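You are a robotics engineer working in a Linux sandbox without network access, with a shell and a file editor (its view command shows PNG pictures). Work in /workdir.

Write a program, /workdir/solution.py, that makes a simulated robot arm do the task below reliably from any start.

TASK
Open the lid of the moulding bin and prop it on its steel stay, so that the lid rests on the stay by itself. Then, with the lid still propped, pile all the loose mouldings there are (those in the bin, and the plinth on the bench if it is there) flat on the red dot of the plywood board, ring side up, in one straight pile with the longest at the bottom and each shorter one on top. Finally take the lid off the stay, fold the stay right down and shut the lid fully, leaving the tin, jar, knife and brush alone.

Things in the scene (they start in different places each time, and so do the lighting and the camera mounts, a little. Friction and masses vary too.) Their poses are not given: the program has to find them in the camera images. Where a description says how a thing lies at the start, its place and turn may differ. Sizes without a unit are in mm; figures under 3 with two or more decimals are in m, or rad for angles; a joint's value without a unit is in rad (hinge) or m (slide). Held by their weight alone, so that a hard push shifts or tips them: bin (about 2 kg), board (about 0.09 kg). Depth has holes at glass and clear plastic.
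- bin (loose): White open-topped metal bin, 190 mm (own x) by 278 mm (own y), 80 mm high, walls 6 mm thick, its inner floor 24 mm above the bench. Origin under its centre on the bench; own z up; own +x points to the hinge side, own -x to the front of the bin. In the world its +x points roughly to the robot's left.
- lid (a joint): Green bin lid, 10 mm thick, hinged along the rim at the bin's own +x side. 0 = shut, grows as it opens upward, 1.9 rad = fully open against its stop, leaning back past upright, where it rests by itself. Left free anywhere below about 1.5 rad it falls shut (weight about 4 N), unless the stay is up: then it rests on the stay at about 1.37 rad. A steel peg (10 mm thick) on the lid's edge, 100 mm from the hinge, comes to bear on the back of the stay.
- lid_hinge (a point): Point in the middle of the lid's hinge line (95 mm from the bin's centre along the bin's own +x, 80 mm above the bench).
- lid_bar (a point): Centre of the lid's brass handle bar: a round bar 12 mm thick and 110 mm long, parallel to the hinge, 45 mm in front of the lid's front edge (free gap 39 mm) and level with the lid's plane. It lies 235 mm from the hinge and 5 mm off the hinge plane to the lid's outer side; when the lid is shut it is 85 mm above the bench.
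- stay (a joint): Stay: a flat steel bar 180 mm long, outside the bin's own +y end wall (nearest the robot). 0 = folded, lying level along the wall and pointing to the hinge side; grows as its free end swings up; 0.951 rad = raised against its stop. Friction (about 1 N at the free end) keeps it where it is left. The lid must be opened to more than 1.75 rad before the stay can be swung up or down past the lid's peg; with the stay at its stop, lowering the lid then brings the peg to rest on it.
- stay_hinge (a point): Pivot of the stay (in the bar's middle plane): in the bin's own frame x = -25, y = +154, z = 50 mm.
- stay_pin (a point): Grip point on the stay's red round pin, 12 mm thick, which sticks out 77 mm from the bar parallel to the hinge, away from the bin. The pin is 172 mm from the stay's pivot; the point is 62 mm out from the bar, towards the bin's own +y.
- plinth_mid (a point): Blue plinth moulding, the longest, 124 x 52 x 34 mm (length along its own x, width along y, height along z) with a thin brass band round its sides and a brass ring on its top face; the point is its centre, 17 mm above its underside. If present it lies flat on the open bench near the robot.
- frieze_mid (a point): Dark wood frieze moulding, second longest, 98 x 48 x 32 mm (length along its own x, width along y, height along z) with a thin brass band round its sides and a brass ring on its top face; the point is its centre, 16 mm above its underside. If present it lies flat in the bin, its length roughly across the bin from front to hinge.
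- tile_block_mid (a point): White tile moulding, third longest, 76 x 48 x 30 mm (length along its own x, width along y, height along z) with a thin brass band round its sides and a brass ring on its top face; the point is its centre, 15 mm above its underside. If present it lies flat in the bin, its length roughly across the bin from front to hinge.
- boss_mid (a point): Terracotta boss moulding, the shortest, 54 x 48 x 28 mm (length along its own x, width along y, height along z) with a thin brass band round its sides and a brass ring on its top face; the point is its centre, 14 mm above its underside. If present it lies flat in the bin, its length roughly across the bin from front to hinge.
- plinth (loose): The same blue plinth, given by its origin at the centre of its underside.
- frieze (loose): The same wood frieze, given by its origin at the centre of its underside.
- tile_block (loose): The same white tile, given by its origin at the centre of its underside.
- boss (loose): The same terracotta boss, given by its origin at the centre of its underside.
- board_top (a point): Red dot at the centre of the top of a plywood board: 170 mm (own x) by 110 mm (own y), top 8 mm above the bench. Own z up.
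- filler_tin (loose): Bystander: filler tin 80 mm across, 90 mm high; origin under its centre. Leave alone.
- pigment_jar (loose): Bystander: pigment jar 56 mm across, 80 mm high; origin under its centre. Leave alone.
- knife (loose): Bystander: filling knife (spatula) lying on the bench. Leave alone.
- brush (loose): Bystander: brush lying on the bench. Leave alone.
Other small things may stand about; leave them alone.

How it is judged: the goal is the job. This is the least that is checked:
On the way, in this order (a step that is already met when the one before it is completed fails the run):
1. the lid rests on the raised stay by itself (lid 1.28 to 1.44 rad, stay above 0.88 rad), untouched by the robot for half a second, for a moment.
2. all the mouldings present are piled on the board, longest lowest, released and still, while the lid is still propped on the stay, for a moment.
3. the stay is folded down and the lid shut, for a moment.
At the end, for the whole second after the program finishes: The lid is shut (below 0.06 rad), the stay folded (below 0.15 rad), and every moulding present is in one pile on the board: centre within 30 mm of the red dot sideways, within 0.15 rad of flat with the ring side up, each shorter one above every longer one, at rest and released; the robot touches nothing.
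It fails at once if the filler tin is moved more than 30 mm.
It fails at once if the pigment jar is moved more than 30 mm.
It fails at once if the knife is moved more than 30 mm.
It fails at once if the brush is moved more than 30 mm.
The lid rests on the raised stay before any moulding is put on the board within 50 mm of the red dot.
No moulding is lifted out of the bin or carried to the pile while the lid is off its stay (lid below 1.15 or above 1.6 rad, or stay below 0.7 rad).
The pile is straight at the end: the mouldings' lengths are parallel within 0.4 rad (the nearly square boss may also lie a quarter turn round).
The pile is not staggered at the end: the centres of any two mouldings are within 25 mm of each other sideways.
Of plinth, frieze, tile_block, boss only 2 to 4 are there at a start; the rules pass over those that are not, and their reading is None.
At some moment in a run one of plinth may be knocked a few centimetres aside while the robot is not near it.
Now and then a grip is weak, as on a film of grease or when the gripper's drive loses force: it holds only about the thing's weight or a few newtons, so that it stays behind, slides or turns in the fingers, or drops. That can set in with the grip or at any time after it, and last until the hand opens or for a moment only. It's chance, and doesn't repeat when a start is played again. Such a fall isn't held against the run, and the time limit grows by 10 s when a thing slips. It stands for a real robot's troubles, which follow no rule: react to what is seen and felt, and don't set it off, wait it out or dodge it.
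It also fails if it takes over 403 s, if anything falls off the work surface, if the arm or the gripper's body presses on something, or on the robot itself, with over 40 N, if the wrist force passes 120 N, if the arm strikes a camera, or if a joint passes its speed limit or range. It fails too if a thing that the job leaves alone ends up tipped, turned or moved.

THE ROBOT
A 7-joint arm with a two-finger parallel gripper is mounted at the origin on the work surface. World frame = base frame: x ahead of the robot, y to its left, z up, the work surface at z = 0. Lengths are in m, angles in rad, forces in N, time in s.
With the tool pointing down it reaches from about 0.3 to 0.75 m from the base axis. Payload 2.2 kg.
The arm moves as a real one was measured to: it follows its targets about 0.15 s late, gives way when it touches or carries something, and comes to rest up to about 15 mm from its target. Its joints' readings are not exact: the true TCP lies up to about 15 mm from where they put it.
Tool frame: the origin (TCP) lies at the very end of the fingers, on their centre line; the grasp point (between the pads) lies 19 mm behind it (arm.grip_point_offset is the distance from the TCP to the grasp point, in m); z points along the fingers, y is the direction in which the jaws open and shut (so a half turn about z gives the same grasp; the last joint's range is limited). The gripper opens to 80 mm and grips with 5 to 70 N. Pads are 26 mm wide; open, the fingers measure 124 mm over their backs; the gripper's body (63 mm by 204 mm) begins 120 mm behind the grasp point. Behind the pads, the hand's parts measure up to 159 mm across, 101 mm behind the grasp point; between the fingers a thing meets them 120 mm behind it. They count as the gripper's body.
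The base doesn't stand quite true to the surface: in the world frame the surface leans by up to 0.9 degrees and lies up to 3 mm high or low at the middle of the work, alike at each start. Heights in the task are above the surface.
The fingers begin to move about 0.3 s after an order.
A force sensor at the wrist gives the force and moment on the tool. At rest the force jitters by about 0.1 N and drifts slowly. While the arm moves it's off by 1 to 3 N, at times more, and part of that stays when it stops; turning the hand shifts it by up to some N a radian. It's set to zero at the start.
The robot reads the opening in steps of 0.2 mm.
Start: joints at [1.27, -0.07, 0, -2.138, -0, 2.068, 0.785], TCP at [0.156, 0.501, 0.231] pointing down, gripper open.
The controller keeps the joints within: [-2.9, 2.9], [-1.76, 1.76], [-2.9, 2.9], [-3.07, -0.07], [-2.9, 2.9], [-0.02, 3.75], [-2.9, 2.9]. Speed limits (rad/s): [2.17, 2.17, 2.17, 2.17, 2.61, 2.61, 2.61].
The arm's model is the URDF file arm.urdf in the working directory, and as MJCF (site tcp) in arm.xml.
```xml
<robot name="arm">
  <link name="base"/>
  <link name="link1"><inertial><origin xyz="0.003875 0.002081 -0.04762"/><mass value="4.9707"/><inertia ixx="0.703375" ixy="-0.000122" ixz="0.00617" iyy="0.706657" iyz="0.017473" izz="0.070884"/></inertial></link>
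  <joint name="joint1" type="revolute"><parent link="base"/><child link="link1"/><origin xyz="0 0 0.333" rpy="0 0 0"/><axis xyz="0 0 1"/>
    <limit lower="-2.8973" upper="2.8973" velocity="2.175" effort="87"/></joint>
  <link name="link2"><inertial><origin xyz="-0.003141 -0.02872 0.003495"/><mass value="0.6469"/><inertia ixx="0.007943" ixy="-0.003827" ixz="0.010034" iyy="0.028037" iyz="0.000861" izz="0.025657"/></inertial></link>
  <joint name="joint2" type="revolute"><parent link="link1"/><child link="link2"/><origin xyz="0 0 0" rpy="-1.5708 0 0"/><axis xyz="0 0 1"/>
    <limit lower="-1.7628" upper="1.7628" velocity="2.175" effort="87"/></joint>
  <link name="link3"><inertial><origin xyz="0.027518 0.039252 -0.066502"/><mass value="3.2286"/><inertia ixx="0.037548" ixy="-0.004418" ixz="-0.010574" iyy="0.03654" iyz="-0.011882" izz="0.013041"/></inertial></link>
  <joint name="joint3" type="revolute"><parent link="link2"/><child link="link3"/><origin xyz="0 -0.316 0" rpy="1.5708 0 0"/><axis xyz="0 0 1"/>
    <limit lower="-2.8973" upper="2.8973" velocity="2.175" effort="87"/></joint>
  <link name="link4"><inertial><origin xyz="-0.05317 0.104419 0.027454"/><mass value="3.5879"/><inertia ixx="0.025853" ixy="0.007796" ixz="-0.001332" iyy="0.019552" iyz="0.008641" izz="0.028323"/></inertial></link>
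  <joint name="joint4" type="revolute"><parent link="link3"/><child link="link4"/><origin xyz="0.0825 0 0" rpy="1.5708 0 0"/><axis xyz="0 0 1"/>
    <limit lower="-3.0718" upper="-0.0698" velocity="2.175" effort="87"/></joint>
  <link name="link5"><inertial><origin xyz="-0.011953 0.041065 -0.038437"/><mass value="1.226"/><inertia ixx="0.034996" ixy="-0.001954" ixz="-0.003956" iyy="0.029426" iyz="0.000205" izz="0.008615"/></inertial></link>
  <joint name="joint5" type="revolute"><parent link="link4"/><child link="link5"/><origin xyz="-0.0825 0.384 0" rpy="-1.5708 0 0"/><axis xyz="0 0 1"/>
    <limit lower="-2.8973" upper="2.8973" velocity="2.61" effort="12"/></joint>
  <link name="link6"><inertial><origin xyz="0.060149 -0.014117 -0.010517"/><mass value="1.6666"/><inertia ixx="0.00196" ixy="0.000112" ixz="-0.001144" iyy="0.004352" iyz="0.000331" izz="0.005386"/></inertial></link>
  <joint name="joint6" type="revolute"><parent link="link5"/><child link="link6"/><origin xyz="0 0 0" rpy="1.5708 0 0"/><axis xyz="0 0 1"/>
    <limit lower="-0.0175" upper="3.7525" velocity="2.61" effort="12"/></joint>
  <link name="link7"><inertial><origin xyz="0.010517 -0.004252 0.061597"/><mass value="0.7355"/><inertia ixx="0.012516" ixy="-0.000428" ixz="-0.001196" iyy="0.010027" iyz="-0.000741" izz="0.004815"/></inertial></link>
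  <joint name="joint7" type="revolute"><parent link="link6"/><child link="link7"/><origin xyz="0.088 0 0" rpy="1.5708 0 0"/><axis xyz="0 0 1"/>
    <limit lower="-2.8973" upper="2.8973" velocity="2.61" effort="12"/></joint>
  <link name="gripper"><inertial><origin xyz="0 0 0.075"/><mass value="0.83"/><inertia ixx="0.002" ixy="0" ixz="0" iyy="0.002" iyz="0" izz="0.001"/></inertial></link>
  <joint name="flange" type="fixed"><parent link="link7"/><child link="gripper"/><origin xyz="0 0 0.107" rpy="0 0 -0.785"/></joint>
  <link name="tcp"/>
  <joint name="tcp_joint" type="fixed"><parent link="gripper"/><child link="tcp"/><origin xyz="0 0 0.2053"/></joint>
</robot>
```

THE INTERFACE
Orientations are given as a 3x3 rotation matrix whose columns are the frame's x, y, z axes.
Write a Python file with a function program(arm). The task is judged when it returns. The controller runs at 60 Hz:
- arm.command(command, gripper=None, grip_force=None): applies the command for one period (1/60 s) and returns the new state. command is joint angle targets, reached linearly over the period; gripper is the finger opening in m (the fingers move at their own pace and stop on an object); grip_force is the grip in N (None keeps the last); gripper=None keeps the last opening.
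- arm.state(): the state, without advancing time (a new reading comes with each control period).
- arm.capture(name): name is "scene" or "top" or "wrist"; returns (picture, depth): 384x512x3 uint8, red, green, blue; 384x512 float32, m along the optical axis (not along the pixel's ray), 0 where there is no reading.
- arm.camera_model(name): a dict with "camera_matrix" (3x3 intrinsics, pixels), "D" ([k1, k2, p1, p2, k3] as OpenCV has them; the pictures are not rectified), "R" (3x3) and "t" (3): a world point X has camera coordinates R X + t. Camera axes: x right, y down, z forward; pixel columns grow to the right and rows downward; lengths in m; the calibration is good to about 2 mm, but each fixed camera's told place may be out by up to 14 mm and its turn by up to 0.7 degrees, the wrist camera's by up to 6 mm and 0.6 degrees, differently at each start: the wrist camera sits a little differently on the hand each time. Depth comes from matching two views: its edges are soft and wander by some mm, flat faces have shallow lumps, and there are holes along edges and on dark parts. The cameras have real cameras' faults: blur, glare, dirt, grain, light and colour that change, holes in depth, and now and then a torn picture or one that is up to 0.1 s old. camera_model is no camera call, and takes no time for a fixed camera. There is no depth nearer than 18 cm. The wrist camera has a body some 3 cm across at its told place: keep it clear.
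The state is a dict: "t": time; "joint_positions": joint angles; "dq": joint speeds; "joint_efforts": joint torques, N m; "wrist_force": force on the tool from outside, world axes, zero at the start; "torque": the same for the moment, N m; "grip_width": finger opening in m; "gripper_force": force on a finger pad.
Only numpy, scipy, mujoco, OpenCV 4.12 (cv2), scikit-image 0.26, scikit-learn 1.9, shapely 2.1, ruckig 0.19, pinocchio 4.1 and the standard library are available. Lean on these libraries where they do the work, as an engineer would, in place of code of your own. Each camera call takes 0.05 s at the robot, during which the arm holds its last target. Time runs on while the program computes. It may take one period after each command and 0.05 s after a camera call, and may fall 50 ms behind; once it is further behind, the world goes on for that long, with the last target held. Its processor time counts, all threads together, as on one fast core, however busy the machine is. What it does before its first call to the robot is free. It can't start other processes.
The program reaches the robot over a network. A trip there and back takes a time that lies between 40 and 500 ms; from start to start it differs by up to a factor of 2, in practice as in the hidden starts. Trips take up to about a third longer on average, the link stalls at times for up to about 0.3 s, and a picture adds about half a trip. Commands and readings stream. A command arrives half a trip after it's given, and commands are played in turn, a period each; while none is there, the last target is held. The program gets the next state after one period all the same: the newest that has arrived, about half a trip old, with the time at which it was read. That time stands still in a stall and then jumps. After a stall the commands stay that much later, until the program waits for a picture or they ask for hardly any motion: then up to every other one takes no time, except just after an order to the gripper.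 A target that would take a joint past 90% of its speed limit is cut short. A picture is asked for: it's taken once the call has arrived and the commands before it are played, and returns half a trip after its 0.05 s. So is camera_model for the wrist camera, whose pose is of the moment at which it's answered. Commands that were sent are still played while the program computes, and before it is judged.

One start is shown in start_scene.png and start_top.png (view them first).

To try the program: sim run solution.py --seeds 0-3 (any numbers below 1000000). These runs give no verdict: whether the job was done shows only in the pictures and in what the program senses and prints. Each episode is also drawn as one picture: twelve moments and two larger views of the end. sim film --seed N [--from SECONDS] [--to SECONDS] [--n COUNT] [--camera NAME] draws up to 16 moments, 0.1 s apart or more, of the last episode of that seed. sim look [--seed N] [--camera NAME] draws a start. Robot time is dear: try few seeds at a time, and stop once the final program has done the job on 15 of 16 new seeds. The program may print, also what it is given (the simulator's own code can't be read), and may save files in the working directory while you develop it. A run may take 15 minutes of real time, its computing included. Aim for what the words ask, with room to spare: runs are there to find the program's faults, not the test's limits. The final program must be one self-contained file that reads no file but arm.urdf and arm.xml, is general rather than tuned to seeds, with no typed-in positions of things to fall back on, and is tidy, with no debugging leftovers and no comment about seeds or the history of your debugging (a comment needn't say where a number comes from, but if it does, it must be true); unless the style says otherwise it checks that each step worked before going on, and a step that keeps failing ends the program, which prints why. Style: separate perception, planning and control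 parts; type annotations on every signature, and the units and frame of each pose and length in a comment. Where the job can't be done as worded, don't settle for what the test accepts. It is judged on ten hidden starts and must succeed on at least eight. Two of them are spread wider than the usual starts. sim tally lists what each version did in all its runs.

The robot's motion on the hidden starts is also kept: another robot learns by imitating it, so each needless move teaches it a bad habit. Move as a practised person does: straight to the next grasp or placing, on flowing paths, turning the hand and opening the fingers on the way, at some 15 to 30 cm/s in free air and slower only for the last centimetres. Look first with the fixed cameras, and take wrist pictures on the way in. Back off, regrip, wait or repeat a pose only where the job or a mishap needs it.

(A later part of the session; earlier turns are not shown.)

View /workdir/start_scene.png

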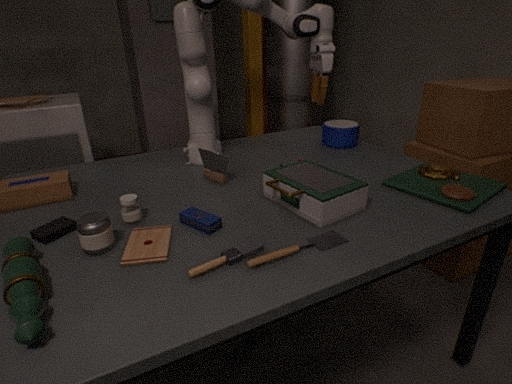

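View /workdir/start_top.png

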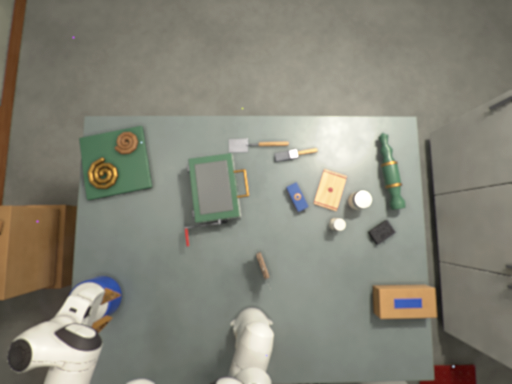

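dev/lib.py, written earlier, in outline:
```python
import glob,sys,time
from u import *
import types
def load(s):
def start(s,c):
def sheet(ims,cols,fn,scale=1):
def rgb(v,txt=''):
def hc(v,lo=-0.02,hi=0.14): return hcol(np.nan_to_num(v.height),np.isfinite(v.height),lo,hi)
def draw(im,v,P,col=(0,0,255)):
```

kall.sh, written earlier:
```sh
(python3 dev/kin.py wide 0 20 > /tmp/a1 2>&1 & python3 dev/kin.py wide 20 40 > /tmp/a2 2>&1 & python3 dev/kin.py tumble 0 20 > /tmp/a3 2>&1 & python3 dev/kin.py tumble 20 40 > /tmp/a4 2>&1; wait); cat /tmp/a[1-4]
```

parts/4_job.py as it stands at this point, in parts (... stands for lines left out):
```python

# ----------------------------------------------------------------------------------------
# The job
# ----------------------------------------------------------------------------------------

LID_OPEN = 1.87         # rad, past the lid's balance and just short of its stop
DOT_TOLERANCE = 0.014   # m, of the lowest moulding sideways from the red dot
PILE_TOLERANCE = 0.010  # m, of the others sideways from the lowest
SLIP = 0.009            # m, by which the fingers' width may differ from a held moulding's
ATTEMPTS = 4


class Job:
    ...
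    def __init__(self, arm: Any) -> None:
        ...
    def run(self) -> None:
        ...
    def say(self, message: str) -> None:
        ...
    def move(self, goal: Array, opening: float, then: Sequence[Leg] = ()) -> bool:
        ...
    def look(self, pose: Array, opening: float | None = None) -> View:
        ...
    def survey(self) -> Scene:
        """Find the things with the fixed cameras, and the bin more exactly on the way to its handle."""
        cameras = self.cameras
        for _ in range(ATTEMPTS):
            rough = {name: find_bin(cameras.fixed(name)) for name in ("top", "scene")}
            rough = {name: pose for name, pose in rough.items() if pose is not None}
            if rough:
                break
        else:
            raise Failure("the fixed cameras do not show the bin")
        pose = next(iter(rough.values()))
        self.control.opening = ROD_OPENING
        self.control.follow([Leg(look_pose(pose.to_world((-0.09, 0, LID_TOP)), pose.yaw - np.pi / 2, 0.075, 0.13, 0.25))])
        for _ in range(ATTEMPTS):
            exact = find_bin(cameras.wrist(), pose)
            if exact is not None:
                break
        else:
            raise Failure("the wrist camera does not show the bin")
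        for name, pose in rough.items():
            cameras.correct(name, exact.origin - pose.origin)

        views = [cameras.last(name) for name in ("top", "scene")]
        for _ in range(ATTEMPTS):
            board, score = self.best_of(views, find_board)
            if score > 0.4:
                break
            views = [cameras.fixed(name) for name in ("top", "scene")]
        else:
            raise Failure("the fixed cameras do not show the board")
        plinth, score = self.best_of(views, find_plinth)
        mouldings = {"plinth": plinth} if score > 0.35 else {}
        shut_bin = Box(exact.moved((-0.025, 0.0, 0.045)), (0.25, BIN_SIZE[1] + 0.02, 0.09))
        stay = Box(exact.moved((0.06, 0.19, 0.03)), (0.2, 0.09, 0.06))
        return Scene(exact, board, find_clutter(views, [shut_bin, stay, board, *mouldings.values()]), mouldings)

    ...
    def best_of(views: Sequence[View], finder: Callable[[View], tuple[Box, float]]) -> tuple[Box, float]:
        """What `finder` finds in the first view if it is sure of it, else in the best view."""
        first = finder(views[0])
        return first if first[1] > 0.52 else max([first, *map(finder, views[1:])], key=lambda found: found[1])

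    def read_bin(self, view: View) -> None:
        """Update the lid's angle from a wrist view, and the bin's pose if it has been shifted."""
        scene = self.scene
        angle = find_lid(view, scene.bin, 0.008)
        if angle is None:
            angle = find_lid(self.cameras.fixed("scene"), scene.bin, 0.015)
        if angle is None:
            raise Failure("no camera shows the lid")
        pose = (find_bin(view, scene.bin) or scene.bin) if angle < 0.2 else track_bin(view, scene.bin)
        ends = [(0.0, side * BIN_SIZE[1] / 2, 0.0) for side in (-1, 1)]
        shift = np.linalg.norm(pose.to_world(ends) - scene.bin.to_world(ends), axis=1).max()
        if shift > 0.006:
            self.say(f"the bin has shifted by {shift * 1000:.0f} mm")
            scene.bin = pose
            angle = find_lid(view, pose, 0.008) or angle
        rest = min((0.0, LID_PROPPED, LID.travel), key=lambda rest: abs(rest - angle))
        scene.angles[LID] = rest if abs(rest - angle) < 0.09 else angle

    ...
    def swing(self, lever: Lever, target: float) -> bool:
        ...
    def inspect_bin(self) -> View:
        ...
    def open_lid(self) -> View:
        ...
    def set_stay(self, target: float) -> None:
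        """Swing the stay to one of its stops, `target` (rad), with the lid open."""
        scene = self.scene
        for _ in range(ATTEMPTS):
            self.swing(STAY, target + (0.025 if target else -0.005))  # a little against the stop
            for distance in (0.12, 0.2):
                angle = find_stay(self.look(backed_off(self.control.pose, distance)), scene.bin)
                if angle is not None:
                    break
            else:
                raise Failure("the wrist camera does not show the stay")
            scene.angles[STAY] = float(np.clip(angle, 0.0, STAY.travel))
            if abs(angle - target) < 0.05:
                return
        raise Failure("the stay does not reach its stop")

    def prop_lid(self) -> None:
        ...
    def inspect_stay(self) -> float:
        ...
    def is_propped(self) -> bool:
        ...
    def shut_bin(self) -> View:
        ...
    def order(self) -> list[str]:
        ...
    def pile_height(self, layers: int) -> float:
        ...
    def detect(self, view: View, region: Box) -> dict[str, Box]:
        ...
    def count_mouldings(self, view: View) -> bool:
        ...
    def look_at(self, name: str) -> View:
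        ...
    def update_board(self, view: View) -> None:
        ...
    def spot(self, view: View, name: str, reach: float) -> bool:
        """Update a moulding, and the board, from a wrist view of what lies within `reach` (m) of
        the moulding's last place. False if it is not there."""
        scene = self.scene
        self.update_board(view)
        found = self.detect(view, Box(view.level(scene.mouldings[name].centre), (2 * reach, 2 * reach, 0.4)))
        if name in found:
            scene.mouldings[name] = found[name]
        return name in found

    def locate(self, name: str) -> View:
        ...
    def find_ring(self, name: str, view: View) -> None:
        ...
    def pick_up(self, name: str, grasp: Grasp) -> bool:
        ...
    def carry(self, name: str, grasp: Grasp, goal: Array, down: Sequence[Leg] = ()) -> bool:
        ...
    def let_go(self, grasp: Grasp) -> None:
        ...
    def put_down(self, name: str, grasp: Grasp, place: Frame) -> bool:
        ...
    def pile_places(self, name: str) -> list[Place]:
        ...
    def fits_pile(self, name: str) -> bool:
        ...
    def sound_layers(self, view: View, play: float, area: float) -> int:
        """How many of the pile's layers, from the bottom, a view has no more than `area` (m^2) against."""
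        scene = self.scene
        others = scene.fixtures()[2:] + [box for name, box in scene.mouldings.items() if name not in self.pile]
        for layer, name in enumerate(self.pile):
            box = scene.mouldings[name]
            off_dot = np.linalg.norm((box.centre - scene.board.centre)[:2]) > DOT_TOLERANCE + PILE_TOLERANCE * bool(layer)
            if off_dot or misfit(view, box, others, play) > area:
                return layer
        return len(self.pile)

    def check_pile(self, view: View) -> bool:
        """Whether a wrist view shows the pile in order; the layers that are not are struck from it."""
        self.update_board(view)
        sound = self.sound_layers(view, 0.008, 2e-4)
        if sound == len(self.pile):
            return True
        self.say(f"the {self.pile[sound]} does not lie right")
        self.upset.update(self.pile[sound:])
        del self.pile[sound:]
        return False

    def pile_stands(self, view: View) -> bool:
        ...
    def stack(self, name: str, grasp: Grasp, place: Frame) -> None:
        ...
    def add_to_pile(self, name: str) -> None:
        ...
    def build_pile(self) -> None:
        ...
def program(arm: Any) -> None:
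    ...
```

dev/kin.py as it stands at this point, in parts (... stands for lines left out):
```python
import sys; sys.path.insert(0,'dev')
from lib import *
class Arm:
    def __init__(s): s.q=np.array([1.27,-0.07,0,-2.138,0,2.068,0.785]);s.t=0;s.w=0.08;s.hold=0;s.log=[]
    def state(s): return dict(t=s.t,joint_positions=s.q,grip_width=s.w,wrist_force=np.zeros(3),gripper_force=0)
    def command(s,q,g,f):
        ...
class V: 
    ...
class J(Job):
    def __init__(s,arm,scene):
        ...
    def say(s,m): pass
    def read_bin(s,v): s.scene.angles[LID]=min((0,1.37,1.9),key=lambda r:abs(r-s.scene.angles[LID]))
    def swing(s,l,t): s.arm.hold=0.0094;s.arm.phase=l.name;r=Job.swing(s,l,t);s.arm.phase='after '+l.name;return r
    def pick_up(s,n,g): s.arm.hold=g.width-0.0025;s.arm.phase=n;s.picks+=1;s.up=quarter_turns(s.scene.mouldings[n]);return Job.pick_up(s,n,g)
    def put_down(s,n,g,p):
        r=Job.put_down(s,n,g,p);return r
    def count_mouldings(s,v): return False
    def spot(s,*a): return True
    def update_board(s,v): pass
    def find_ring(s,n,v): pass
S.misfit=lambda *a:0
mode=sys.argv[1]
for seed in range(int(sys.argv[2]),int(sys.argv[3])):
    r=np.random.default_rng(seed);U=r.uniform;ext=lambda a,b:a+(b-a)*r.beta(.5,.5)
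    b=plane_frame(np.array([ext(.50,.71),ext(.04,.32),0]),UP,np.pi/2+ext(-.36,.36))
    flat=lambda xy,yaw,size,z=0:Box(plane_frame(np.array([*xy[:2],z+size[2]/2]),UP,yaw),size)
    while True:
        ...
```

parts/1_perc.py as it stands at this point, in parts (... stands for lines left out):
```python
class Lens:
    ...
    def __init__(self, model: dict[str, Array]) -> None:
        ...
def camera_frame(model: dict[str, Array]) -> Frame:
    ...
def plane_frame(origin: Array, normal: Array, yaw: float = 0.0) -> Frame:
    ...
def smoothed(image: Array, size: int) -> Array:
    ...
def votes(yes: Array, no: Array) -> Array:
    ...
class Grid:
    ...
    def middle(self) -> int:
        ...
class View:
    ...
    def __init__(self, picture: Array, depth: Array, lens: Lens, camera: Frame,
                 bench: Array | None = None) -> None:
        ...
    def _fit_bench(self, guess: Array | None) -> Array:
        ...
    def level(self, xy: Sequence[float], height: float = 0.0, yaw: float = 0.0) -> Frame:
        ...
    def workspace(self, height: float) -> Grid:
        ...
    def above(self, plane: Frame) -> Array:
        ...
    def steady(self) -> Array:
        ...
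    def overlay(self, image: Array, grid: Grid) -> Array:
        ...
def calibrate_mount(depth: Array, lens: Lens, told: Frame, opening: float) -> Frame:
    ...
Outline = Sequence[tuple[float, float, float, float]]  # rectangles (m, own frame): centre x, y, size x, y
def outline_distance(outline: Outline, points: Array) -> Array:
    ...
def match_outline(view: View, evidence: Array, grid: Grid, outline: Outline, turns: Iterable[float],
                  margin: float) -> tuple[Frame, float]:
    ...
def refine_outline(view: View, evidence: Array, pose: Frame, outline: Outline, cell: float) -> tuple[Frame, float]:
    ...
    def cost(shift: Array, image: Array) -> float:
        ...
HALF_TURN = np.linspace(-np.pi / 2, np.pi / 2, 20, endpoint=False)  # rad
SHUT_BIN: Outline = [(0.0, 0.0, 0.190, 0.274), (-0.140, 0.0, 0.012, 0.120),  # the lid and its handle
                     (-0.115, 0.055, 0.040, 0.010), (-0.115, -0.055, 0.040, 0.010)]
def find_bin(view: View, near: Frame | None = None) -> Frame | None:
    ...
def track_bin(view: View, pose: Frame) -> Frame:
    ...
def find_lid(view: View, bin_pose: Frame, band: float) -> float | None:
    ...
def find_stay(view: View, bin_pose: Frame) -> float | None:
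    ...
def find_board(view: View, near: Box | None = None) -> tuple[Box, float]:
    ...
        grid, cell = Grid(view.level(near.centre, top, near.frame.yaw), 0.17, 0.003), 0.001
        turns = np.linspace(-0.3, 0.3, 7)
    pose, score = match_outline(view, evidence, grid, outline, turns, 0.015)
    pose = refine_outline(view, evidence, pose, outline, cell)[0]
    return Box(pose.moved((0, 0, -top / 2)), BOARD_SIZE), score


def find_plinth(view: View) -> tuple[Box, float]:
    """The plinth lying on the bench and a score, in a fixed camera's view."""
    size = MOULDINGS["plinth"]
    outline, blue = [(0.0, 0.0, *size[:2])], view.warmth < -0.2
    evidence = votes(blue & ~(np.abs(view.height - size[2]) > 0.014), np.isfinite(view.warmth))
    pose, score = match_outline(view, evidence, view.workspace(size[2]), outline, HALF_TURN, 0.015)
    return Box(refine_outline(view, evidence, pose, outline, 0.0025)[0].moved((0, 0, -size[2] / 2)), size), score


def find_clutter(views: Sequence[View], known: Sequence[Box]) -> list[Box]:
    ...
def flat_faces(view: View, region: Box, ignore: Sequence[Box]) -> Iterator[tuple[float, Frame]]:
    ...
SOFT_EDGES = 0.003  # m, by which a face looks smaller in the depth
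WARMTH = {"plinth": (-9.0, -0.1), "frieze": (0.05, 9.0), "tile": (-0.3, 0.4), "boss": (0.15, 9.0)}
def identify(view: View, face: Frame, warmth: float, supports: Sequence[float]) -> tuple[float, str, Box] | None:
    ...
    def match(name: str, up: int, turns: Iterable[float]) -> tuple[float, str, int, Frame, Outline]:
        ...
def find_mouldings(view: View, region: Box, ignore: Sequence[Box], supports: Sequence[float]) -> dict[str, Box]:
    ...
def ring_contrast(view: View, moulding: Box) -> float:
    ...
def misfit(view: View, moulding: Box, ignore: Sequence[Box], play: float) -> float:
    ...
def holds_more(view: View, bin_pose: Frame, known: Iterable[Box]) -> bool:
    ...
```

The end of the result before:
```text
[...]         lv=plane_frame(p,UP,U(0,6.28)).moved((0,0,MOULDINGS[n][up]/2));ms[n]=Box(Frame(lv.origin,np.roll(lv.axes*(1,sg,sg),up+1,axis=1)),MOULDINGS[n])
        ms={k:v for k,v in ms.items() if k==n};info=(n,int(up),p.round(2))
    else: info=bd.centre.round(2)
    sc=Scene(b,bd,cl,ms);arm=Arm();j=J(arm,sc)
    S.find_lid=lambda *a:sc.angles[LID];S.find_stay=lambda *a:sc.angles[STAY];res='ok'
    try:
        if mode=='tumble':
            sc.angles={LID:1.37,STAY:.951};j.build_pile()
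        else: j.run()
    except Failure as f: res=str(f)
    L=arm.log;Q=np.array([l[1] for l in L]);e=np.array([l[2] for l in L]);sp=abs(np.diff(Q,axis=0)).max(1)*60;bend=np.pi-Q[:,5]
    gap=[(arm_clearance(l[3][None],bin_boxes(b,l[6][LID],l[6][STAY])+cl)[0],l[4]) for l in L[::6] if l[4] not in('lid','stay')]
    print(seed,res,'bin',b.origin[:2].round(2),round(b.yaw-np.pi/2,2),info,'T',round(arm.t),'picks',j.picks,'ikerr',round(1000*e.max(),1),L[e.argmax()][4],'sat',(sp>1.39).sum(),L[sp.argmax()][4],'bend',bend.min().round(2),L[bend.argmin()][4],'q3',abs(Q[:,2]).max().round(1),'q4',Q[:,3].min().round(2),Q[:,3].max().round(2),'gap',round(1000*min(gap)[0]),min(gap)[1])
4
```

```bash
cd /workdir && cp data/r18.pkl data/rg18.pkl && cat > /tmp/b.py <<'E'
import sys; sys.path.insert(0,'dev')
from lib import *
R,V=load(sys.argv[1]);b=find_bin(V[3],find_bin(V[1]))
for k in (1,2):
    off=b.origin-find_bin(V[k]).origin
    bd,sc=find_board(V[k]);print(k,(bd.centre+off).round(4),round(bd.frame.yaw,3),round(sc,2))
bd,sc=find_board(V[1]);bd=Box(Frame(bd.centre+b.origin-find_bin(V[1]).origin,bd.frame.axes),bd.size)
ims=[]
for i,v in enumerate(V):
    if i>3 and v.name=='wrist':
        n,sc=find_board(v,bd);print(i,round(v.t,1),n.centre.round(4),round(n.frame.yaw,3),round(sc,2))
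        if sc>0.2:
            im=rgb(v,'%d %.2f'%(i,sc));draw(im,v,rect(n.frame,.17,.11,.004));draw(im,v,rect(bd.frame,.17,.11,.004),(0,255,0));ims.append(im)
sheet(ims[:12],4,'pics/a.png',0.9)
E
OMP_NUM_THREADS=1 python3 /tmp/b.py 18
```

View /workdir/pics/a.png

```text
1 [ 0.6987 -0.1577  0.0047] 0.095 0.4
2 [ 0.6815 -0.1558  0.0055] 0.123 0.65
4 12.0 [ 0.6815 -0.1352  0.0074] -0.005 0.16
5 17.9 [ 0.5602 -0.1589  0.0088] 0.095 0.11
6 25.5 [ 0.6281 -0.172   0.0079] 0.151 0.26
8 32.7 [ 0.7015 -0.1539  0.0092] 0.139 0.36
10 37.6 [ 0.703  -0.1599  0.0087] 0.145 0.61
11 41.9 [ 0.5997 -0.1707  0.0088] 0.125 0.14
13 47.0 [ 0.7031 -0.1597  0.0084] 0.145 0.59
14 50.2 [ 0.704  -0.1606  0.0092] 0.145 0.56
15 51.3 [ 0.7029 -0.1604  0.0083] 0.141 0.54
16 57.9 [ 0.7035 -0.1602  0.0082] 0.141 0.6
17 64.2 [ 0.7034 -0.16    0.0083] 0.142 0.63
18 70.5 [ 0.7008 -0.1615  0.0073] 0.136 0.3
19 74.5 [ 0.703  -0.1596  0.0088] 0.146 0.55
20 78.2 [ 0.7016 -0.1586  0.0077] 0.139 0.44
21 82.1 [ 0.7034 -0.1599  0.0088] 0.141 0.56
22 85.3 [ 0.7035 -0.1607  0.0093] 0.139 0.55
23 92.5 [ 0.6845 -0.1349  0.0072] -0.005 0.16
25 98.3 [ 0.5448 -0.3442  0.0094] 0.395 0.0
26 106.3 [ 0.7017 -0.1583  0.008 ] 0.146 0.51
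```

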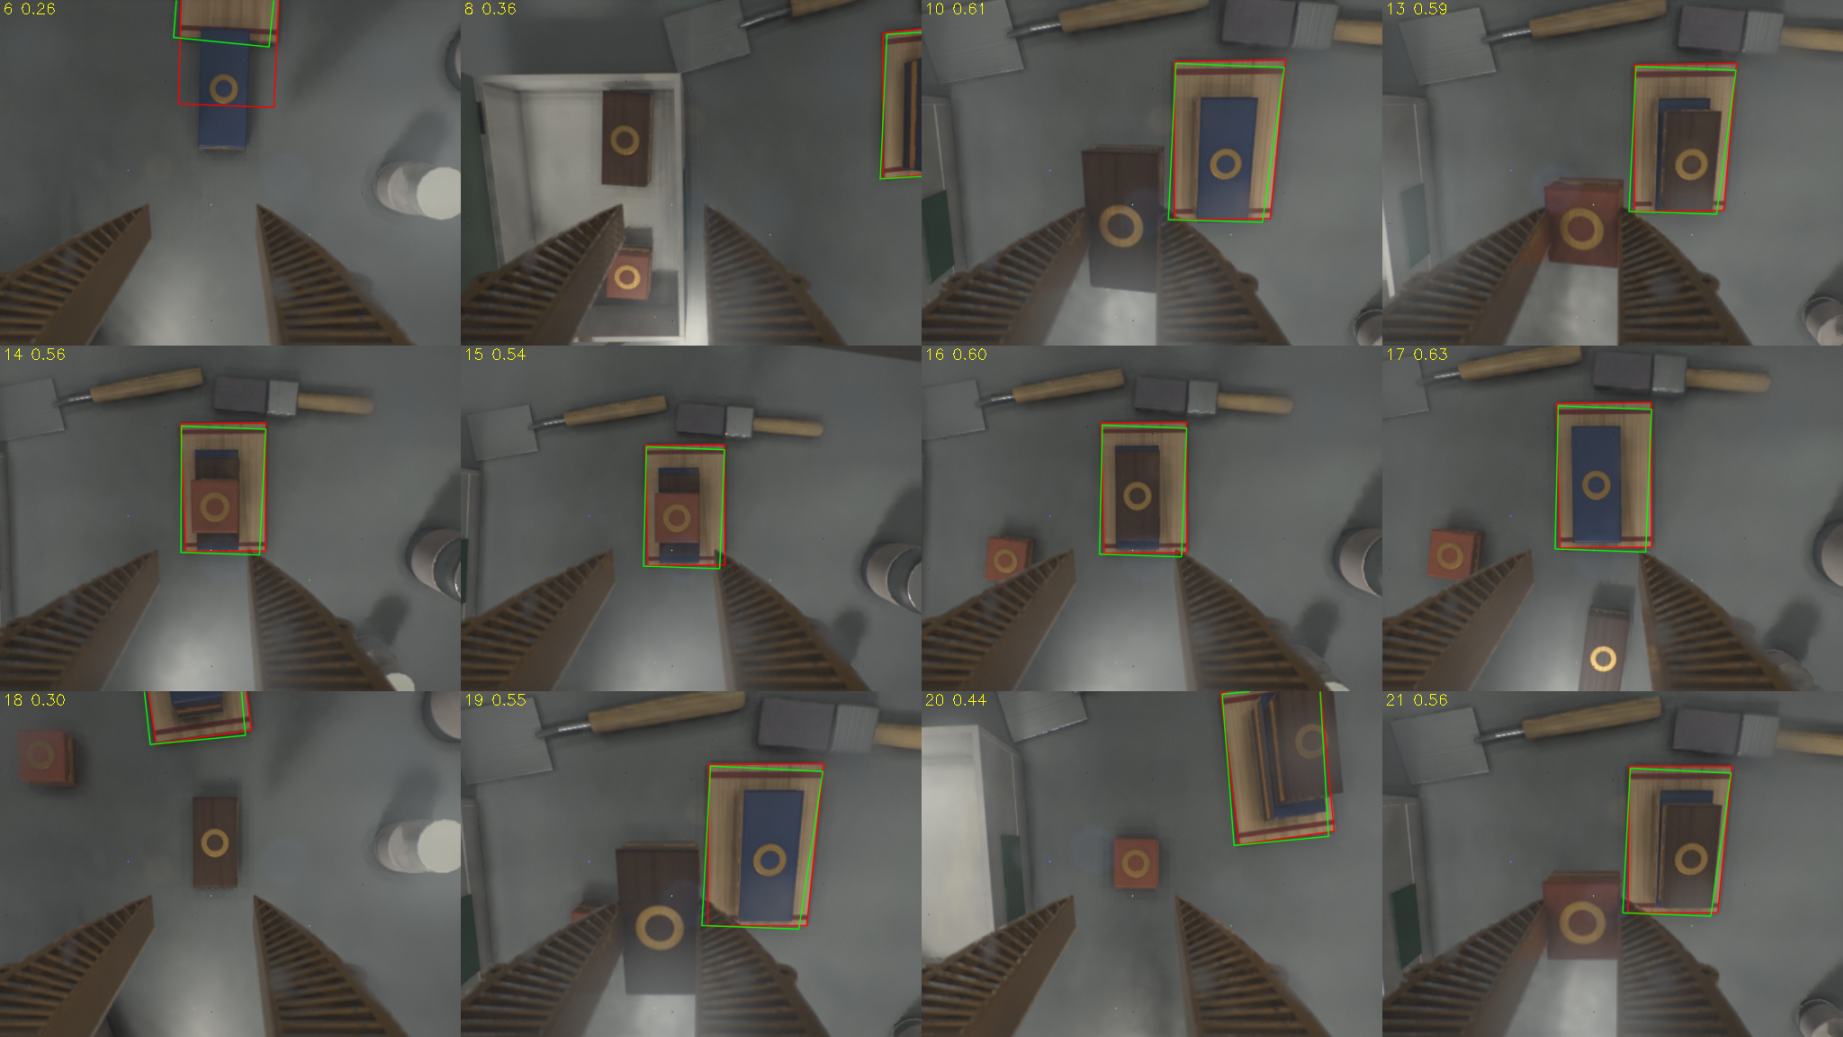

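```bash
cd /workdir && cat > /tmp/b2.py <<'E'
import sys; sys.path.insert(0,'dev')
from lib import *
for s in sys.argv[1:]:
    R,V=load(s);b=find_bin(V[3],find_bin(V[1]));F=[]
    for k in (1,2):
        fb=find_bin(V[k])
        if fb is None: F.append(None);continue
        v=V[k];n,im,dep,st=R['shots'][k]
        v=View(im,dep,v.lens,Frame(v.camera.origin+b.origin-fb.origin,v.camera.axes));F.append(find_board(v))
    bd=F[0][0] if F[0][1]>0.52 or F[1] is None or F[0][1]>F[1][1] else F[1][0]
    W=[(i,*find_board(v,bd)) for i,v in enumerate(V) if i>=3 and v.name=='wrist']
    good=[w[1].centre for w in W if w[2]>0.5]
    if not good: print(s,'none');continue
    tr=np.median(good,axis=0);e=lambda B:tuple(int(x) for x in (1000*(B.centre-tr)[:2]).round())
    print(s,tr[:2].round(2),'top',e(F[0][0]),round(F[0][1],2),'scene',F[1] and (e(F[1][0]),round(F[1][1],2)),'|',' '.join('%d:%s %.2f'%(i,e(B),sc) for i,B,sc in W[:5]))
E
OMP_NUM_THREADS=1 python3 /tmp/b2.py 3 4 5 6 7 8 9 10 11 12 13 14 15 16 17 18 19 20
```

```text
3 [ 0.63 -0.31] top (4, 2) 0.59 scene ((-17, 3), 0.64) | 3:(0, 4) 0.28 4:(-182, -152) 0.00 5:(-52, 104) 0.15 6:(-2, 1) 0.43 8:(0, 0) 0.62
4 [ 0.57 -0.25] top (-4, 4) 0.54 scene ((1, 5), 0.73) | 3:(2, 2) 0.19 4:(-42, 123) 0.09 5:(-84, 125) 0.12 6:(-1, 1) 0.37 8:(0, 0) 0.62
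5 [ 0.63 -0.18] top (-6, -1) 0.63 scene ((2, 2), 0.71) | 3:(0, 0) 0.94 4:(-2, 2) 0.58 5:(-2, 2) 0.49 6:(0, 0) 0.92 7:(1, 0) 0.60
6 [ 0.67 -0.26] top (1, 0) 0.59 scene ((0, 6), 0.84) | 3:(1, 5) 0.17 4:(-43, 160) 0.01 5:(29, 88) 0.03 6:(-2, 1) 0.65 8:(0, 0) 0.61
7 [ 0.58 -0.31] top (5, 7) 0.54 scene ((-3, 6), 0.61) | 3:(-18, 96) 0.10 4:(-221, -79) 0.00 5:(-221, -79) 0.00 6:(-1, 2) 0.53 8:(0, 0) 0.64
8 [ 0.61 -0.1 ] top (3, -3) 0.6 scene ((-21, 0), 0.59) | 3:(0, -1) 0.95 4:(-1, 2) 0.81 5:(-1, -1) 0.70 6:(0, 0) 0.90 8:(0, 1) 0.68
9 [ 0.66 -0.12] top (0, 1) 0.32 scene ((-20, 4), 0.61) | 3:(0, -1) 0.94 4:(1, 1) 0.58 5:(-2, 2) 0.54 6:(-2, 0) 0.76 8:(0, 0) 0.62
10 [ 0.51 -0.34] top (-5, 6) 0.61 scene ((-2, 6), 0.6) | 3:(-22, 92) 0.10 4:(-235, -69) 0.00 5:(-105, 150) 0.00 6:(-1, 2) 0.48 8:(0, 0) 0.66
11 [ 0.65 -0.05] top (1, 1) 0.55 scene ((-20, 1), 0.64) | 3:(-1, -1) 0.93 4:(-2, -1) 0.92 5:(-3, 0) 0.44 6:(-3, 0) 0.22 8:(0, 0) 0.56
12 [ 0.62 -0.23] top (-4, 4) 0.69 scene ((-3, 7), 0.7) | 3:(0, 4) 0.38 4:(64, 83) 0.16 5:(-34, 58) 0.13 6:(-2, 1) 0.83 8:(0, 0) 0.64
13 [ 0.6  -0.14] top (3, 0) 0.58 scene ((3, 8), 0.62) | 3:(0, 1) 0.56 4:(41, 67) 0.15 5:(-49, 29) 0.16 6:(-2, -2) 0.40 8:(0, -1) 0.62
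14 [ 0.67 -0.15] top (5, 0) 0.62 scene ((-2, 3), 0.67) | 3:(0, 0) 0.91 4:(0, 2) 0.88 5:(0, 1) 0.92 6:(-2, -1) 0.48 8:(0, -1) 0.64
15 [ 0.51 -0.18] top (2, -3) 0.58 scene ((24, 40), 0.51) | 3:(-1, 2) 0.83 4:(3, 19) 0.15 5:(-3, 4) 0.22 6:(0, 0) 0.98 8:(0, 3) 0.43
16 [ 0.61 -0.38] top (-2, 0) 0.65 scene ((-9, 3), 0.62) | 3:(-51, 32) 0.16 4:(-223, -98) 0.00 5:(-26, 138) 0.03 6:(-27, 103) 0.12 7:(-27, 93) 0.14
17 [ 0.68 -0.22] top (-2, 0) 0.61 scene ((-2, 5), 0.71) | 3:(-3, 1) 0.59 4:(-4, 1) 0.38 5:(-14, 57) 0.10 6:(-2, -2) 0.29 8:(-2, 2) 0.28
18 [ 0.7  -0.16] top (-5, 2) 0.41 scene ((-13, 5), 0.66) | 3:(-5, 1) 0.64 4:(-97, 27) 0.15 5:(-94, 4) 0.12 6:(-82, -13) 0.27 8:(-2, 6) 0.37
19 [ 0.61 -0.25] top (2, -3) 0.57 scene ((4, 3), 0.63) | 3:(-1, 3) 0.47 4:(-20, 70) 0.15 5:(-54, 42) 0.15 6:(-1, 3) 0.27 7:(-14, 6) 0.19
20 [ 0.59 -0.22] top (1, -1) 0.57 scene ((-7, 5), 0.49) | 3:(0, 0) 0.94 4:(0, 3) 0.67 5:(0, 3) 0.56 6:(-2, -1) 0.24 8:(1, 0) 0.71
```

```bash
cd /workdir && python3 - <<'E'
p='parts/4_job.py';s=open(p).read()
s=s.replace("DOT_TOLERANCE = 0.014 ","DOT_TOLERANCE = 0.012 ")
s=s.replace("""            off_dot = np.linalg.norm((box.centre - scene.board.centre)[:2]) > DOT_TOLERANCE + PILE_TOLERANCE * bool(layer)
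""","""            off_dot = np.linalg.norm((box.centre - scene.board.centre)[:2]) > DOT_TOLERANCE + PILE_TOLERANCE
""")
old=s[s.index('        """What `finder` finds'):s.index("    def read_bin")]
s=s.replace(old,'''        """What `finder` finds in the first, more exact view, unless the second is surer of another place."""
        box, score = finder(views[0])
        if score > 0.52:
            return box, score
        other, other_score = finder(views[1])
        elsewhere = other_score > score and np.linalg.norm(other.centre - box.centre) > 0.03
        return other if elsewhere else box, max(score, other_score)

''')
s=s.replace("""            exact = find_bin(cameras.wrist(), pose)
""","""            near = cameras.wrist()
            exact = find_bin(near, pose)
""")
s=s.replace("""        return Scene(exact, board, find_clutter(""","""        board = refit_board(near, board)
        return Scene(exact, board, find_clutter(""")
old=s[s.index("    def update_board"):s.index("    def spot")]
s=s.replace(old,"")
s=s.replace("""        scene = self.scene
        self.update_board(view)
""","""        scene = self.scene
        scene.board = refit_board(view, scene.board)
""")
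s=s.replace("        self.update_board(view)\n","        self.scene.board = refit_board(view, self.scene.board)\n")
open(p,'w').write(s)
p='parts/1_perc.py';s=open(p).read()
s=s.replace('''def find_plinth(''','''def refit_board(view: View, board: Box) -> Box:
    """The board as a wrist view shows it; unchanged if it shows too little of it."""
    found, score = find_board(view, board)
    near = np.linalg.norm(found.centre - board.centre) < 0.015
    return found if score > (0.25 if near else 0.5) else board


def find_plinth(''')
open(p,'w').write(s)
E
grep -n "update_board" parts/* dev/*.py; sed -i 's/^S.misfit=lambda \*a:0/S.misfit=lambda *a:0;S.refit_board=lambda v,b:b/' dev/kin.py; export OMP_NUM_THREADS=1; bash dev/kall.sh
```

```text
dev/kin.py:25:    def update_board(s,v): pass
0 ok bin [0.68 0.28] -0.07 [ 0.61 -0.04  0.  ] T 58 picks 4 ikerr 4.3 after lid sat 42 lid bend 0.37 plinth q3 0.1 q4 -3.02 -1.14 gap 9 boss
1 ok bin [0.5  0.14] 0.22 [ 0.61 -0.37  0.  ] T 62 picks 4 ikerr 0.0 stay sat 0 stay bend 0.34 after stay q3 0.1 q4 -2.95 -1.26 gap 3 frieze
2 ok bin [0.59 0.32] -0.07 [ 0.52 -0.36  0.  ] T 66 picks 4 ikerr 1.8 after lid sat 7 after lid bend 0.39 after lid q3 0.1 q4 -2.71 -1.32 gap 13 boss
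3 ok bin [0.52 0.22] -0.33 [ 0.59 -0.32  0.  ] T 63 picks 4 ikerr 0.0 after lid sat 0 frieze bend 0.42 plinth q3 0.1 q4 -2.88 -1.29 gap 8 tile
4 ok bin [0.71 0.24] 0.33 [ 0.69 -0.18  0.  ] T 61 picks 4 ikerr 3.9 after lid sat 25 after lid bend 0.38 frieze q3 0.1 q4 -2.66 -1.15 gap 8 tile
5 ok bin [0.66 0.05] 0.35 [ 0.71 -0.27  0.  ] T 58 picks 4 ikerr 0.0 lid sat 4 plinth bend 0.44 after stay q3 0.1 q4 -2.72 -1.2 gap 4 tile
6 ok bin [0.65 0.18] 0.22 [ 0.69 -0.25  0.  ] T 60 picks 4 ikerr 0.0 start sat 0 plinth bend 0.47 lid q3 0.0 q4 -2.5 -1.28 gap 2 frieze
7 ok bin [0.69 0.07] -0.36 [ 0.67 -0.21  0.  ] T 56 picks 4 ikerr 1.1 after lid sat 7 after lid bend 0.36 lid q3 0.1 q4 -2.77 -1.3 gap 7 tile
8 ok bin [0.53 0.27] 0.06 [ 0.67 -0.23  0.  ] T 61 picks 4 ikerr 0.4 stay sat 6 after lid bend 0.37 after stay q3 0.1 q4 -2.71 -1.42 gap 7 boss
9 ok bin [0.69 0.15] -0.36 [ 0.7  -0.35  0.  ] T 62 picks 4 ikerr 4.1 lid sat 47 lid bend 0.31 plinth q3 0.1 q4 -2.62 -1.24 gap 4 tile
10 ok bin [0.7  0.31] 0.31 [ 0.5  -0.05  0.  ] T 64 picks 4 ikerr 3.8 lid sat 136 plinth bend 0.35 after lid q3 0.1 q4 -2.39 -1.23 gap 12 frieze
11 ok bin [0.51 0.32] -0.34 [ 0.49 -0.33  0.  ] T 65 picks 4 ikerr 0.0 after lid sat 2 plinth bend 0.47 tile q3 0.1 q4 -2.7 -1.28 gap 13 frieze
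12 ok bin [0.51 0.19] 0.14 [ 0.53 -0.31  0.  ] T 61 picks 4 ikerr 0.0 stay sat 0 after lid bend 0.4 after stay q3 0.1 q4 -2.91 -1.79 gap 6 tile
13 ok bin [0.69 0.04] 0.36 [ 0.68 -0.33  0.  ] T 58 picks 4 ikerr 4.1 lid sat 19 plinth bend 0.43 boss q3 0.1 q4 -2.62 -1.19 gap 1 frieze
14 ok bin [0.68 0.2 ] -0.07 [ 0.66 -0.36  0.  ] T 63 picks 4 ikerr 0.0 lid sat 0 after lid bend 0.41 after stay q3 0.1 q4 -2.61 -1.18 gap 12 frieze
15 ok bin [0.71 0.3 ] 0.22 [ 0.48 -0.26  0.  ] T 65 picks 4 ikerr 0.0 boss sat 0 boss bend 0.33 boss q3 0.1 q4 -2.84 -1.25 gap 9 boss
16 ok bin [0.63 0.06] 0.36 [ 0.63 -0.35  0.  ] T 59 picks 4 ikerr 0.0 stay sat 0 plinth bend 0.41 after stay q3 0.1 q4 -2.8 -1.36 gap 7 frieze
17 ok bin [0.7  0.24] -0.19 [ 0.58 -0.16  0.  ] T 60 picks 4 ikerr 0.9 after lid sat 19 lid bend 0.42 plinth q3 0.1 q4 -2.83 -1.16 gap 6 boss
18 ok bin [0.55 0.3 ] 0.04 [ 0.59 -0.34  0.  ] T 64 picks 4 ikerr 4.1 after lid sat 16 after lid bend 0.41 after stay q3 0.1 q4 -2.65 -1.2 gap 5 frieze
19 ok bin [0.7  0.08] 0.13 [ 0.6  -0.37  0.  ] T 62 picks 4 ikerr 0.0 after lid sat 0 after lid bend 0.4 boss q3 0.1 q4 -2.6 -1.23 gap 0 boss
20 ok bin [0.56 0.05] 0.34 [ 0.72 -0.28  0.  ] T 59 picks 4 ikerr 2.1 lid sat 16 plinth bend 0.36 tile q3 0.1 q4 -2.93 -1.12 gap 4 tile
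21 ok bin [0.63 0.32] 0.31 [ 0.71 -0.14  0.  ] T 60 picks 4 ikerr 0.2 after lid sat 8 after lid bend 0.42 after stay q3 0.0 q4 -2.74 -1.15 gap 7 boss
22 ok bin [0.66 0.05] -0.35 [ 0.62 -0.36  0.  ] T 60 picks 4 ikerr 1.5 lid sat 26 frieze bend 0.38 lid q3 0.1 q4 -2.61 -1.29 gap 13 tile
23 ok bin [0.61 0.2 ] -0.03 [ 0.65 -0.21  0.  ] T 59 picks 4 ikerr 0.0 after lid sat 0 after lid bend 0.36 lid q3 0.1 q4 -2.66 -1.49 gap 8 tile
24 ok bin [0.58 0.2 ] -0.0 [ 0.69 -0.35  0.  ] T 63 picks 4 ikerr 4.4 lid sat 33 after lid bend 0.35 tile q3 0.1 q4 -2.66 -1.1 gap 6 frieze
25 ok bin [0.71 0.11] -0.36 [ 0.54 -0.23  0.  ] T 59 picks 4 ikerr 2.4 after lid sat 28 lid bend 0.4 plinth q3 0.1 q4 -2.96 -1.18 gap 8 tile
26 ok bin [0.67 0.04] 0.13 [ 0.7  -0.26  0.  ] T 57 picks 4 ikerr 0.0 start sat 0 plinth bend 0.47 plinth q3 0.1 q4 -2.55 -1.23 gap 5 frieze
27 ok bin [0.67 0.07] -0.36 [ 0.55 -0.25  0.  ] T 58 picks 4 ikerr 3.2 after lid sat 15 after lid bend 0.35 after lid q3 0.1 q4 -2.94 -1.16 gap 7 frieze
28 ok bin [0.71 0.05] -0.13 [ 0.5  -0.34  0.  ] T 60 picks 4 ikerr 2.6 stay sat 18 after lid bend 0.46 after stay q3 0.0 q4 -2.73 -1.28 gap 10 tile
29 ok bin [0.5  0.26] 0.34 [ 0.57 -0.24  0.  ] T 61 picks 4 ikerr 0.0 after lid sat 0 plinth bend 0.36 after stay q3 0.1 q4 -2.93 -1.76 gap 6 tile
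30 ok bin [0.55 0.05] 0.29 [ 0.59 -0.27  0.  ] T 56 picks 4 ikerr 0.0 start sat 0 plinth bend 0.39 lid q3 0.1 q4 -2.95 -1.72 gap 8 frieze
31 ok bin [0.71 0.23] 0.36 [ 0.48 -0.32  0.  ] T 65 picks 4 ikerr 2.3 lid sat 18 after lid bend 0.41 after stay q3 0.1 q4 -2.72 -1.14 gap 0 tile
32 ok bin [0.52 0.2 ] 0.19 [ 0.57 -0.33  0.  ] T 62 picks 4 ikerr 0.0 after lid sat 0 after lid bend 0.38 after stay q3 0.1 q4 -2.91 -1.73 gap 3 tile
33 ok bin [0.58 0.3 ] 0.16 [ 0.66 -0.18  0.  ] T 61 picks 4 ikerr 0.0 after lid sat 0 after lid bend 0.37 lid q3 0.1 q4 -2.7 -1.43 gap 11 tile
34 ok bin [0.5  0.07] -0.16 [ 0.63 -0.24  0.  ] T 57 picks 4 ikerr 0.0 after lid sat 0 after lid bend 0.45 after stay q3 0.1 q4 -2.93 -1.64 gap 4 tile
35 ok bin [0.57 0.32] 0.33 [ 0.71 -0.25  0.  ] T 65 picks 4 ikerr 0.0 after lid sat 0 plinth bend 0.4 lid q3 0.1 q4 -2.78 -0.95 gap 6 boss
36 ok bin [0.54 0.27] 0.1 [ 0.6  -0.06  0.  ] T 58 picks 4 ikerr 1.0 boss sat 8 after lid bend 0.43 plinth q3 0.1 q4 -2.87 -1.43 gap 12 frieze
37 ok bin [0.61 0.04] -0.12 [ 0.53 -0.33  0.  ] T 59 picks 4 ikerr 2.0 lid sat 11 after lid bend 0.4 stay q3 0.1 q4 -2.75 -1.53 gap 6 tile
38 ok bin [0.67 0.2 ] 0.36 [ 0.68 -0.2   0.  ] T 59 picks 4 ikerr 0.0 stay sat 0 after lid bend 0.36 after stay q3 0.0 q4 -2.68 -1.47 gap 4 frieze
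39 ok bin [0.6  0.09] -0.11 [ 0.52 -0.3   0.  ] T 58 picks 4 ikerr 1.1 lid sat 9 after lid bend 0.44 stay q3 0.1 q4 -2.73 -1.52 gap 11 boss
0 ok bin [0.68 0.28] -0.07 ('frieze', 1, array([0.52, 0.13, 0.  ])) T 30 picks 3 ikerr 3.6 frieze sat 224 frieze bend 0.32 frieze q3 0.2 q4 -2.94 -1.31 gap 11 frieze
1 ok bin [0.5  0.14] 0.22 ('tile', 2, array([ 0.68, -0.2 ,  0.  ])) T 29 picks 4 ikerr 3.1 tile sat 94 tile bend 0.5 tile q3 0.1 q4 -2.71 -1.0 gap 40 start
2 ok bin [0.59 0.32] -0.07 ('plinth', 1, array([ 0.68, -0.11,  0.  ])) T 33 picks 4 ikerr 2.1 plinth sat 145 plinth bend 0.32 plinth q3 0.1 q4 -2.56 -1.15 gap 40 plinth
3 ok bin [0.52 0.22] -0.33 ('boss', 0, array([0.44, 0.05, 0.  ])) T 21 picks 2 ikerr 3.0 boss sat 158 boss bend 0.41 boss q3 0.3 q4 -2.93 -1.72 gap 40 boss
4 ok bin [0.71 0.24] 0.33 ('boss', 1, array([0.74, 0.07, 0.  ])) T 21 picks 3 ikerr 0.8 boss sat 69 boss bend 0.35 boss q3 0.0 q4 -2.46 -1.31 gap 21 boss
5 ok bin [0.66 0.05] 0.35 ('boss', 0, array([ 0.64, -0.14,  0.  ])) T 20 picks 3 ikerr 4.0 boss sat 63 boss bend 0.45 boss q3 0.1 q4 -2.53 -1.2 gap 12 boss
6 ok bin [0.65 0.18] 0.22 ('boss', 2, array([ 0.66, -0.09,  0.  ])) T 24 picks 3 ikerr 2.7 boss sat 192 boss bend 0.35 boss q3 0.1 q4 -2.55 -1.28 gap 12 boss
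7 ok bin [0.69 0.07] -0.36 ('boss', 0, array([ 0.53, -0.32,  0.  ])) T 18 picks 2 ikerr 3.8 boss sat 157 boss bend 0.3 boss q3 1.1 q4 -2.54 -1.37 gap 23 boss
8 ok bin [0.53 0.27] 0.06 ('plinth', 1, array([0.68, 0.08, 0.  ])) T 27 picks 3 ikerr 2.5 plinth sat 213 plinth bend 0.31 plinth q3 0.1 q4 -2.55 -1.08 gap 14 plinth
9 ok bin [0.69 0.15] -0.36 ('boss', 0, array([ 0.69, -0.09,  0.  ])) T 22 picks 3 ikerr 3.9 boss sat 71 boss bend 0.59 boss q3 0.8 q4 -2.46 -1.39 gap 9 boss
10 ok bin [0.7  0.31] 0.31 ('frieze', 0, array([0.69, 0.09, 0.  ])) T 16 picks 2 ikerr 4.1 frieze sat 95 frieze bend 0.21 frieze q3 0.1 q4 -2.53 -1.57 gap 40 frieze
11 ok bin [0.51 0.32] -0.34 ('boss', 1, array([0.55, 0.1 , 0.  ])) T 21 picks 3 ikerr 4.2 boss sat 79 boss bend 0.42 boss q3 0.5 q4 -2.5 -1.25 gap 0 boss
12 ok bin [0.51 0.19] 0.14 ('boss', 1, array([ 0.61, -0.13,  0.  ])) T 18 picks 2 ikerr 3.8 boss sat 122 boss bend 0.39 boss q3 0.1 q4 -2.67 -1.5 gap 40 boss
13 ok bin [0.69 0.04] 0.36 ('boss', 1, array([ 0.72, -0.17,  0.  ])) T 23 picks 3 ikerr 3.6 boss sat 149 boss bend 0.39 boss q3 0.2 q4 -2.71 -1.24 gap 34 boss
14 ok bin [0.68 0.2 ] -0.07 ('tile', 0, array([0.59, 0.04, 0.  ])) T 21 picks 3 ikerr 2.3 tile sat 88 tile bend 0.49 tile q3 0.7 q4 -2.42 -1.29 gap 40 start
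15 ok bin [0.71 0.3 ] 0.22 ('boss', 1, array([0.61, 0.06, 0.  ])) T 23 picks 3 ikerr 3.7 boss sat 104 boss bend 0.37 boss q3 0.3 q4 -2.5 -0.9 gap 31 boss
16 ok bin [0.63 0.06] 0.36 ('boss', 0, array([ 0.71, -0.11,  0.  ])) T 16 picks 2 ikerr 1.3 boss sat 46 boss bend 0.51 boss q3 0.1 q4 -2.56 -1.46 gap 30 boss
17 ok bin [0.7  0.24] -0.19 ('tile', 2, array([0.69, 0.02, 0.  ])) T 29 picks 3 ikerr 2.5 tile sat 153 tile bend 0.32 tile q3 0.1 q4 -2.53 -1.49 gap 10 tile
18 the frieze does not get onto the pile bin [0.55 0.3 ] 0.04 ('frieze', 1, array([0.67, 0.1 , 0.  ])) T 38 picks 8 ikerr 0.0 start sat 0 frieze bend 0.6 frieze q3 0.0 q4 -2.49 -1.69 gap 40 frieze
19 ok bin [0.7  0.08] 0.13 ('frieze', 0, array([ 0.71, -0.09,  0.  ])) T 21 picks 2 ikerr 3.7 frieze sat 124 frieze bend 0.43 frieze q3 1.0 q4 -2.48 -0.85 gap 4 frieze
20 ok bin [0.56 0.05] 0.34 ('boss', 1, array([ 0.65, -0.08,  0.  ])) T 21 picks 3 ikerr 4.0 boss sat 46 boss bend 0.57 boss q3 0.1 q4 -2.66 -1.14 gap 18 boss
21 ok bin [0.63 0.32] 0.31 ('tile', 2, array([0.74, 0.06, 0.  ])) T 25 picks 3 ikerr 3.2 tile sat 136 tile bend 0.46 tile q3 0.1 q4 -2.46 -0.86 gap -4 tile
22 ok bin [0.66 0.05] -0.35 ('plinth', 0, array([ 0.57, -0.15,  0.  ])) T 17 picks 2 ikerr 3.5 plinth sat 68 plinth bend 0.32 plinth q3 0.0 q4 -2.58 -1.15 gap 40 plinth
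23 ok bin [0.61 0.2 ] -0.03 ('plinth', 2, array([ 0.5 , -0.03,  0.  ])) T 27 picks 3 ikerr 3.6 plinth sat 285 plinth bend 0.5 plinth q3 2.1 q4 -2.74 -1.15 gap 16 plinth
24 ok bin [0.58 0.2 ] -0.0 ('boss', 2, array([ 0.72, -0.15,  0.  ])) T 27 picks 3 ikerr 4.0 boss sat 223 boss bend 0.38 boss q3 0.6 q4 -2.55 -1.14 gap 40 boss
25 ok bin [0.71 0.11] -0.36 ('tile', 0, array([ 0.61, -0.09,  0.  ])) T 16 picks 2 ikerr 2.5 tile sat 55 tile bend 0.53 tile q3 0.1 q4 -2.46 -1.32 gap 33 tile
26 ok bin [0.67 0.04] 0.13 ('frieze', 0, array([ 0.57, -0.2 ,  0.  ])) T 16 picks 2 ikerr 3.0 frieze sat 115 frieze bend 0.42 frieze q3 0.1 q4 -2.59 -1.04 gap 27 frieze
27 ok bin [0.67 0.07] -0.36 ('tile', 2, array([ 0.65, -0.09,  0.  ])) T 25 picks 3 ikerr 4.4 tile sat 214 tile bend 0.28 tile q3 0.2 q4 -2.94 -1.79 gap 15 tile
28 ok bin [0.71 0.05] -0.13 ('tile', 2, array([ 0.63, -0.21,  0.  ])) T 32 picks 4 ikerr 4.3 tile sat 194 tile bend 0.32 tile q3 0.6 q4 -2.52 -1.22 gap 18 tile
29 ok bin [0.5  0.26] 0.34 ('tile', 2, array([0.53, 0.09, 0.  ])) T 24 picks 3 ikerr 4.4 tile sat 132 tile bend 0.49 tile q3 0.1 q4 -2.62 -1.46 gap 17 tile
30 ok bin [0.55 0.05] 0.29 ('boss', 2, array([ 0.46, -0.15,  0.  ])) T 24 picks 3 ikerr 3.4 boss sat 121 boss bend 0.36 boss q3 0.1 q4 -2.76 -1.63 gap 30 boss
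31 ok bin [0.71 0.23] 0.36 ('tile', 1, array([ 0.74, -0.03,  0.  ])) T 28 picks 3 ikerr 3.8 tile sat 231 tile bend 0.3 tile q3 0.1 q4 -2.41 -0.65 gap 40 start
32 ok bin [0.52 0.2 ] 0.19 ('plinth', 0, array([ 0.55, -0.05,  0.  ])) T 16 picks 2 ikerr 0.0 start sat 0 plinth bend 0.58 plinth q3 0.1 q4 -2.65 -1.43 gap 40 plinth
33 ok bin [0.58 0.3 ] 0.16 ('tile', 2, array([ 0.51, -0.08,  0.  ])) T 27 picks 3 ikerr 3.2 tile sat 242 tile bend 0.44 tile q3 2.0 q4 -2.82 -1.23 gap 20 tile
34 ok bin [0.5  0.07] -0.16 ('boss', 0, array([ 0.3 , -0.26,  0.  ])) T 17 picks 2 ikerr 1.7 boss sat 81 boss bend 0.38 boss q3 0.1 q4 -2.92 -1.7 gap 40 boss
35 ok bin [0.57 0.32] 0.33 ('tile', 0, array([0.69, 0.12, 0.  ])) T 20 picks 3 ikerr 1.8 tile sat 53 tile bend 0.5 tile q3 0.5 q4 -2.4 -1.08 gap -1 tile
36 ok bin [0.54 0.27] 0.1 ('boss', 1, array([0.43, 0.07, 0.  ])) T 16 picks 2 ikerr 3.5 boss sat 108 boss bend 0.36 boss q3 0.3 q4 -2.92 -1.66 gap 21 boss
37 ok bin [0.61 0.04] -0.12 ('frieze', 2, array([ 0.61, -0.16,  0.  ])) T 27 picks 3 ikerr 3.5 frieze sat 143 frieze bend 0.35 frieze q3 0.6 q4 -2.64 -1.5 gap -4 frieze
38 ok bin [0.67 0.2 ] 0.36 ('frieze', 1, array([ 0.64, -0.01,  0.  ])) T 26 picks 3 ikerr 4.2 frieze sat 94 frieze bend 0.49 frieze q3 0.0 q4 -2.58 -1.0 gap 34 frieze
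39 ok bin [0.6  0.09] -0.11 ('plinth', 1, array([ 0.61, -0.19,  0.  ])) T 32 picks 4 ikerr 3.6 plinth sat 156 plinth bend 0.31 plinth q3 0.1 q4 -2.63 -0.93 gap 20 plinth
```

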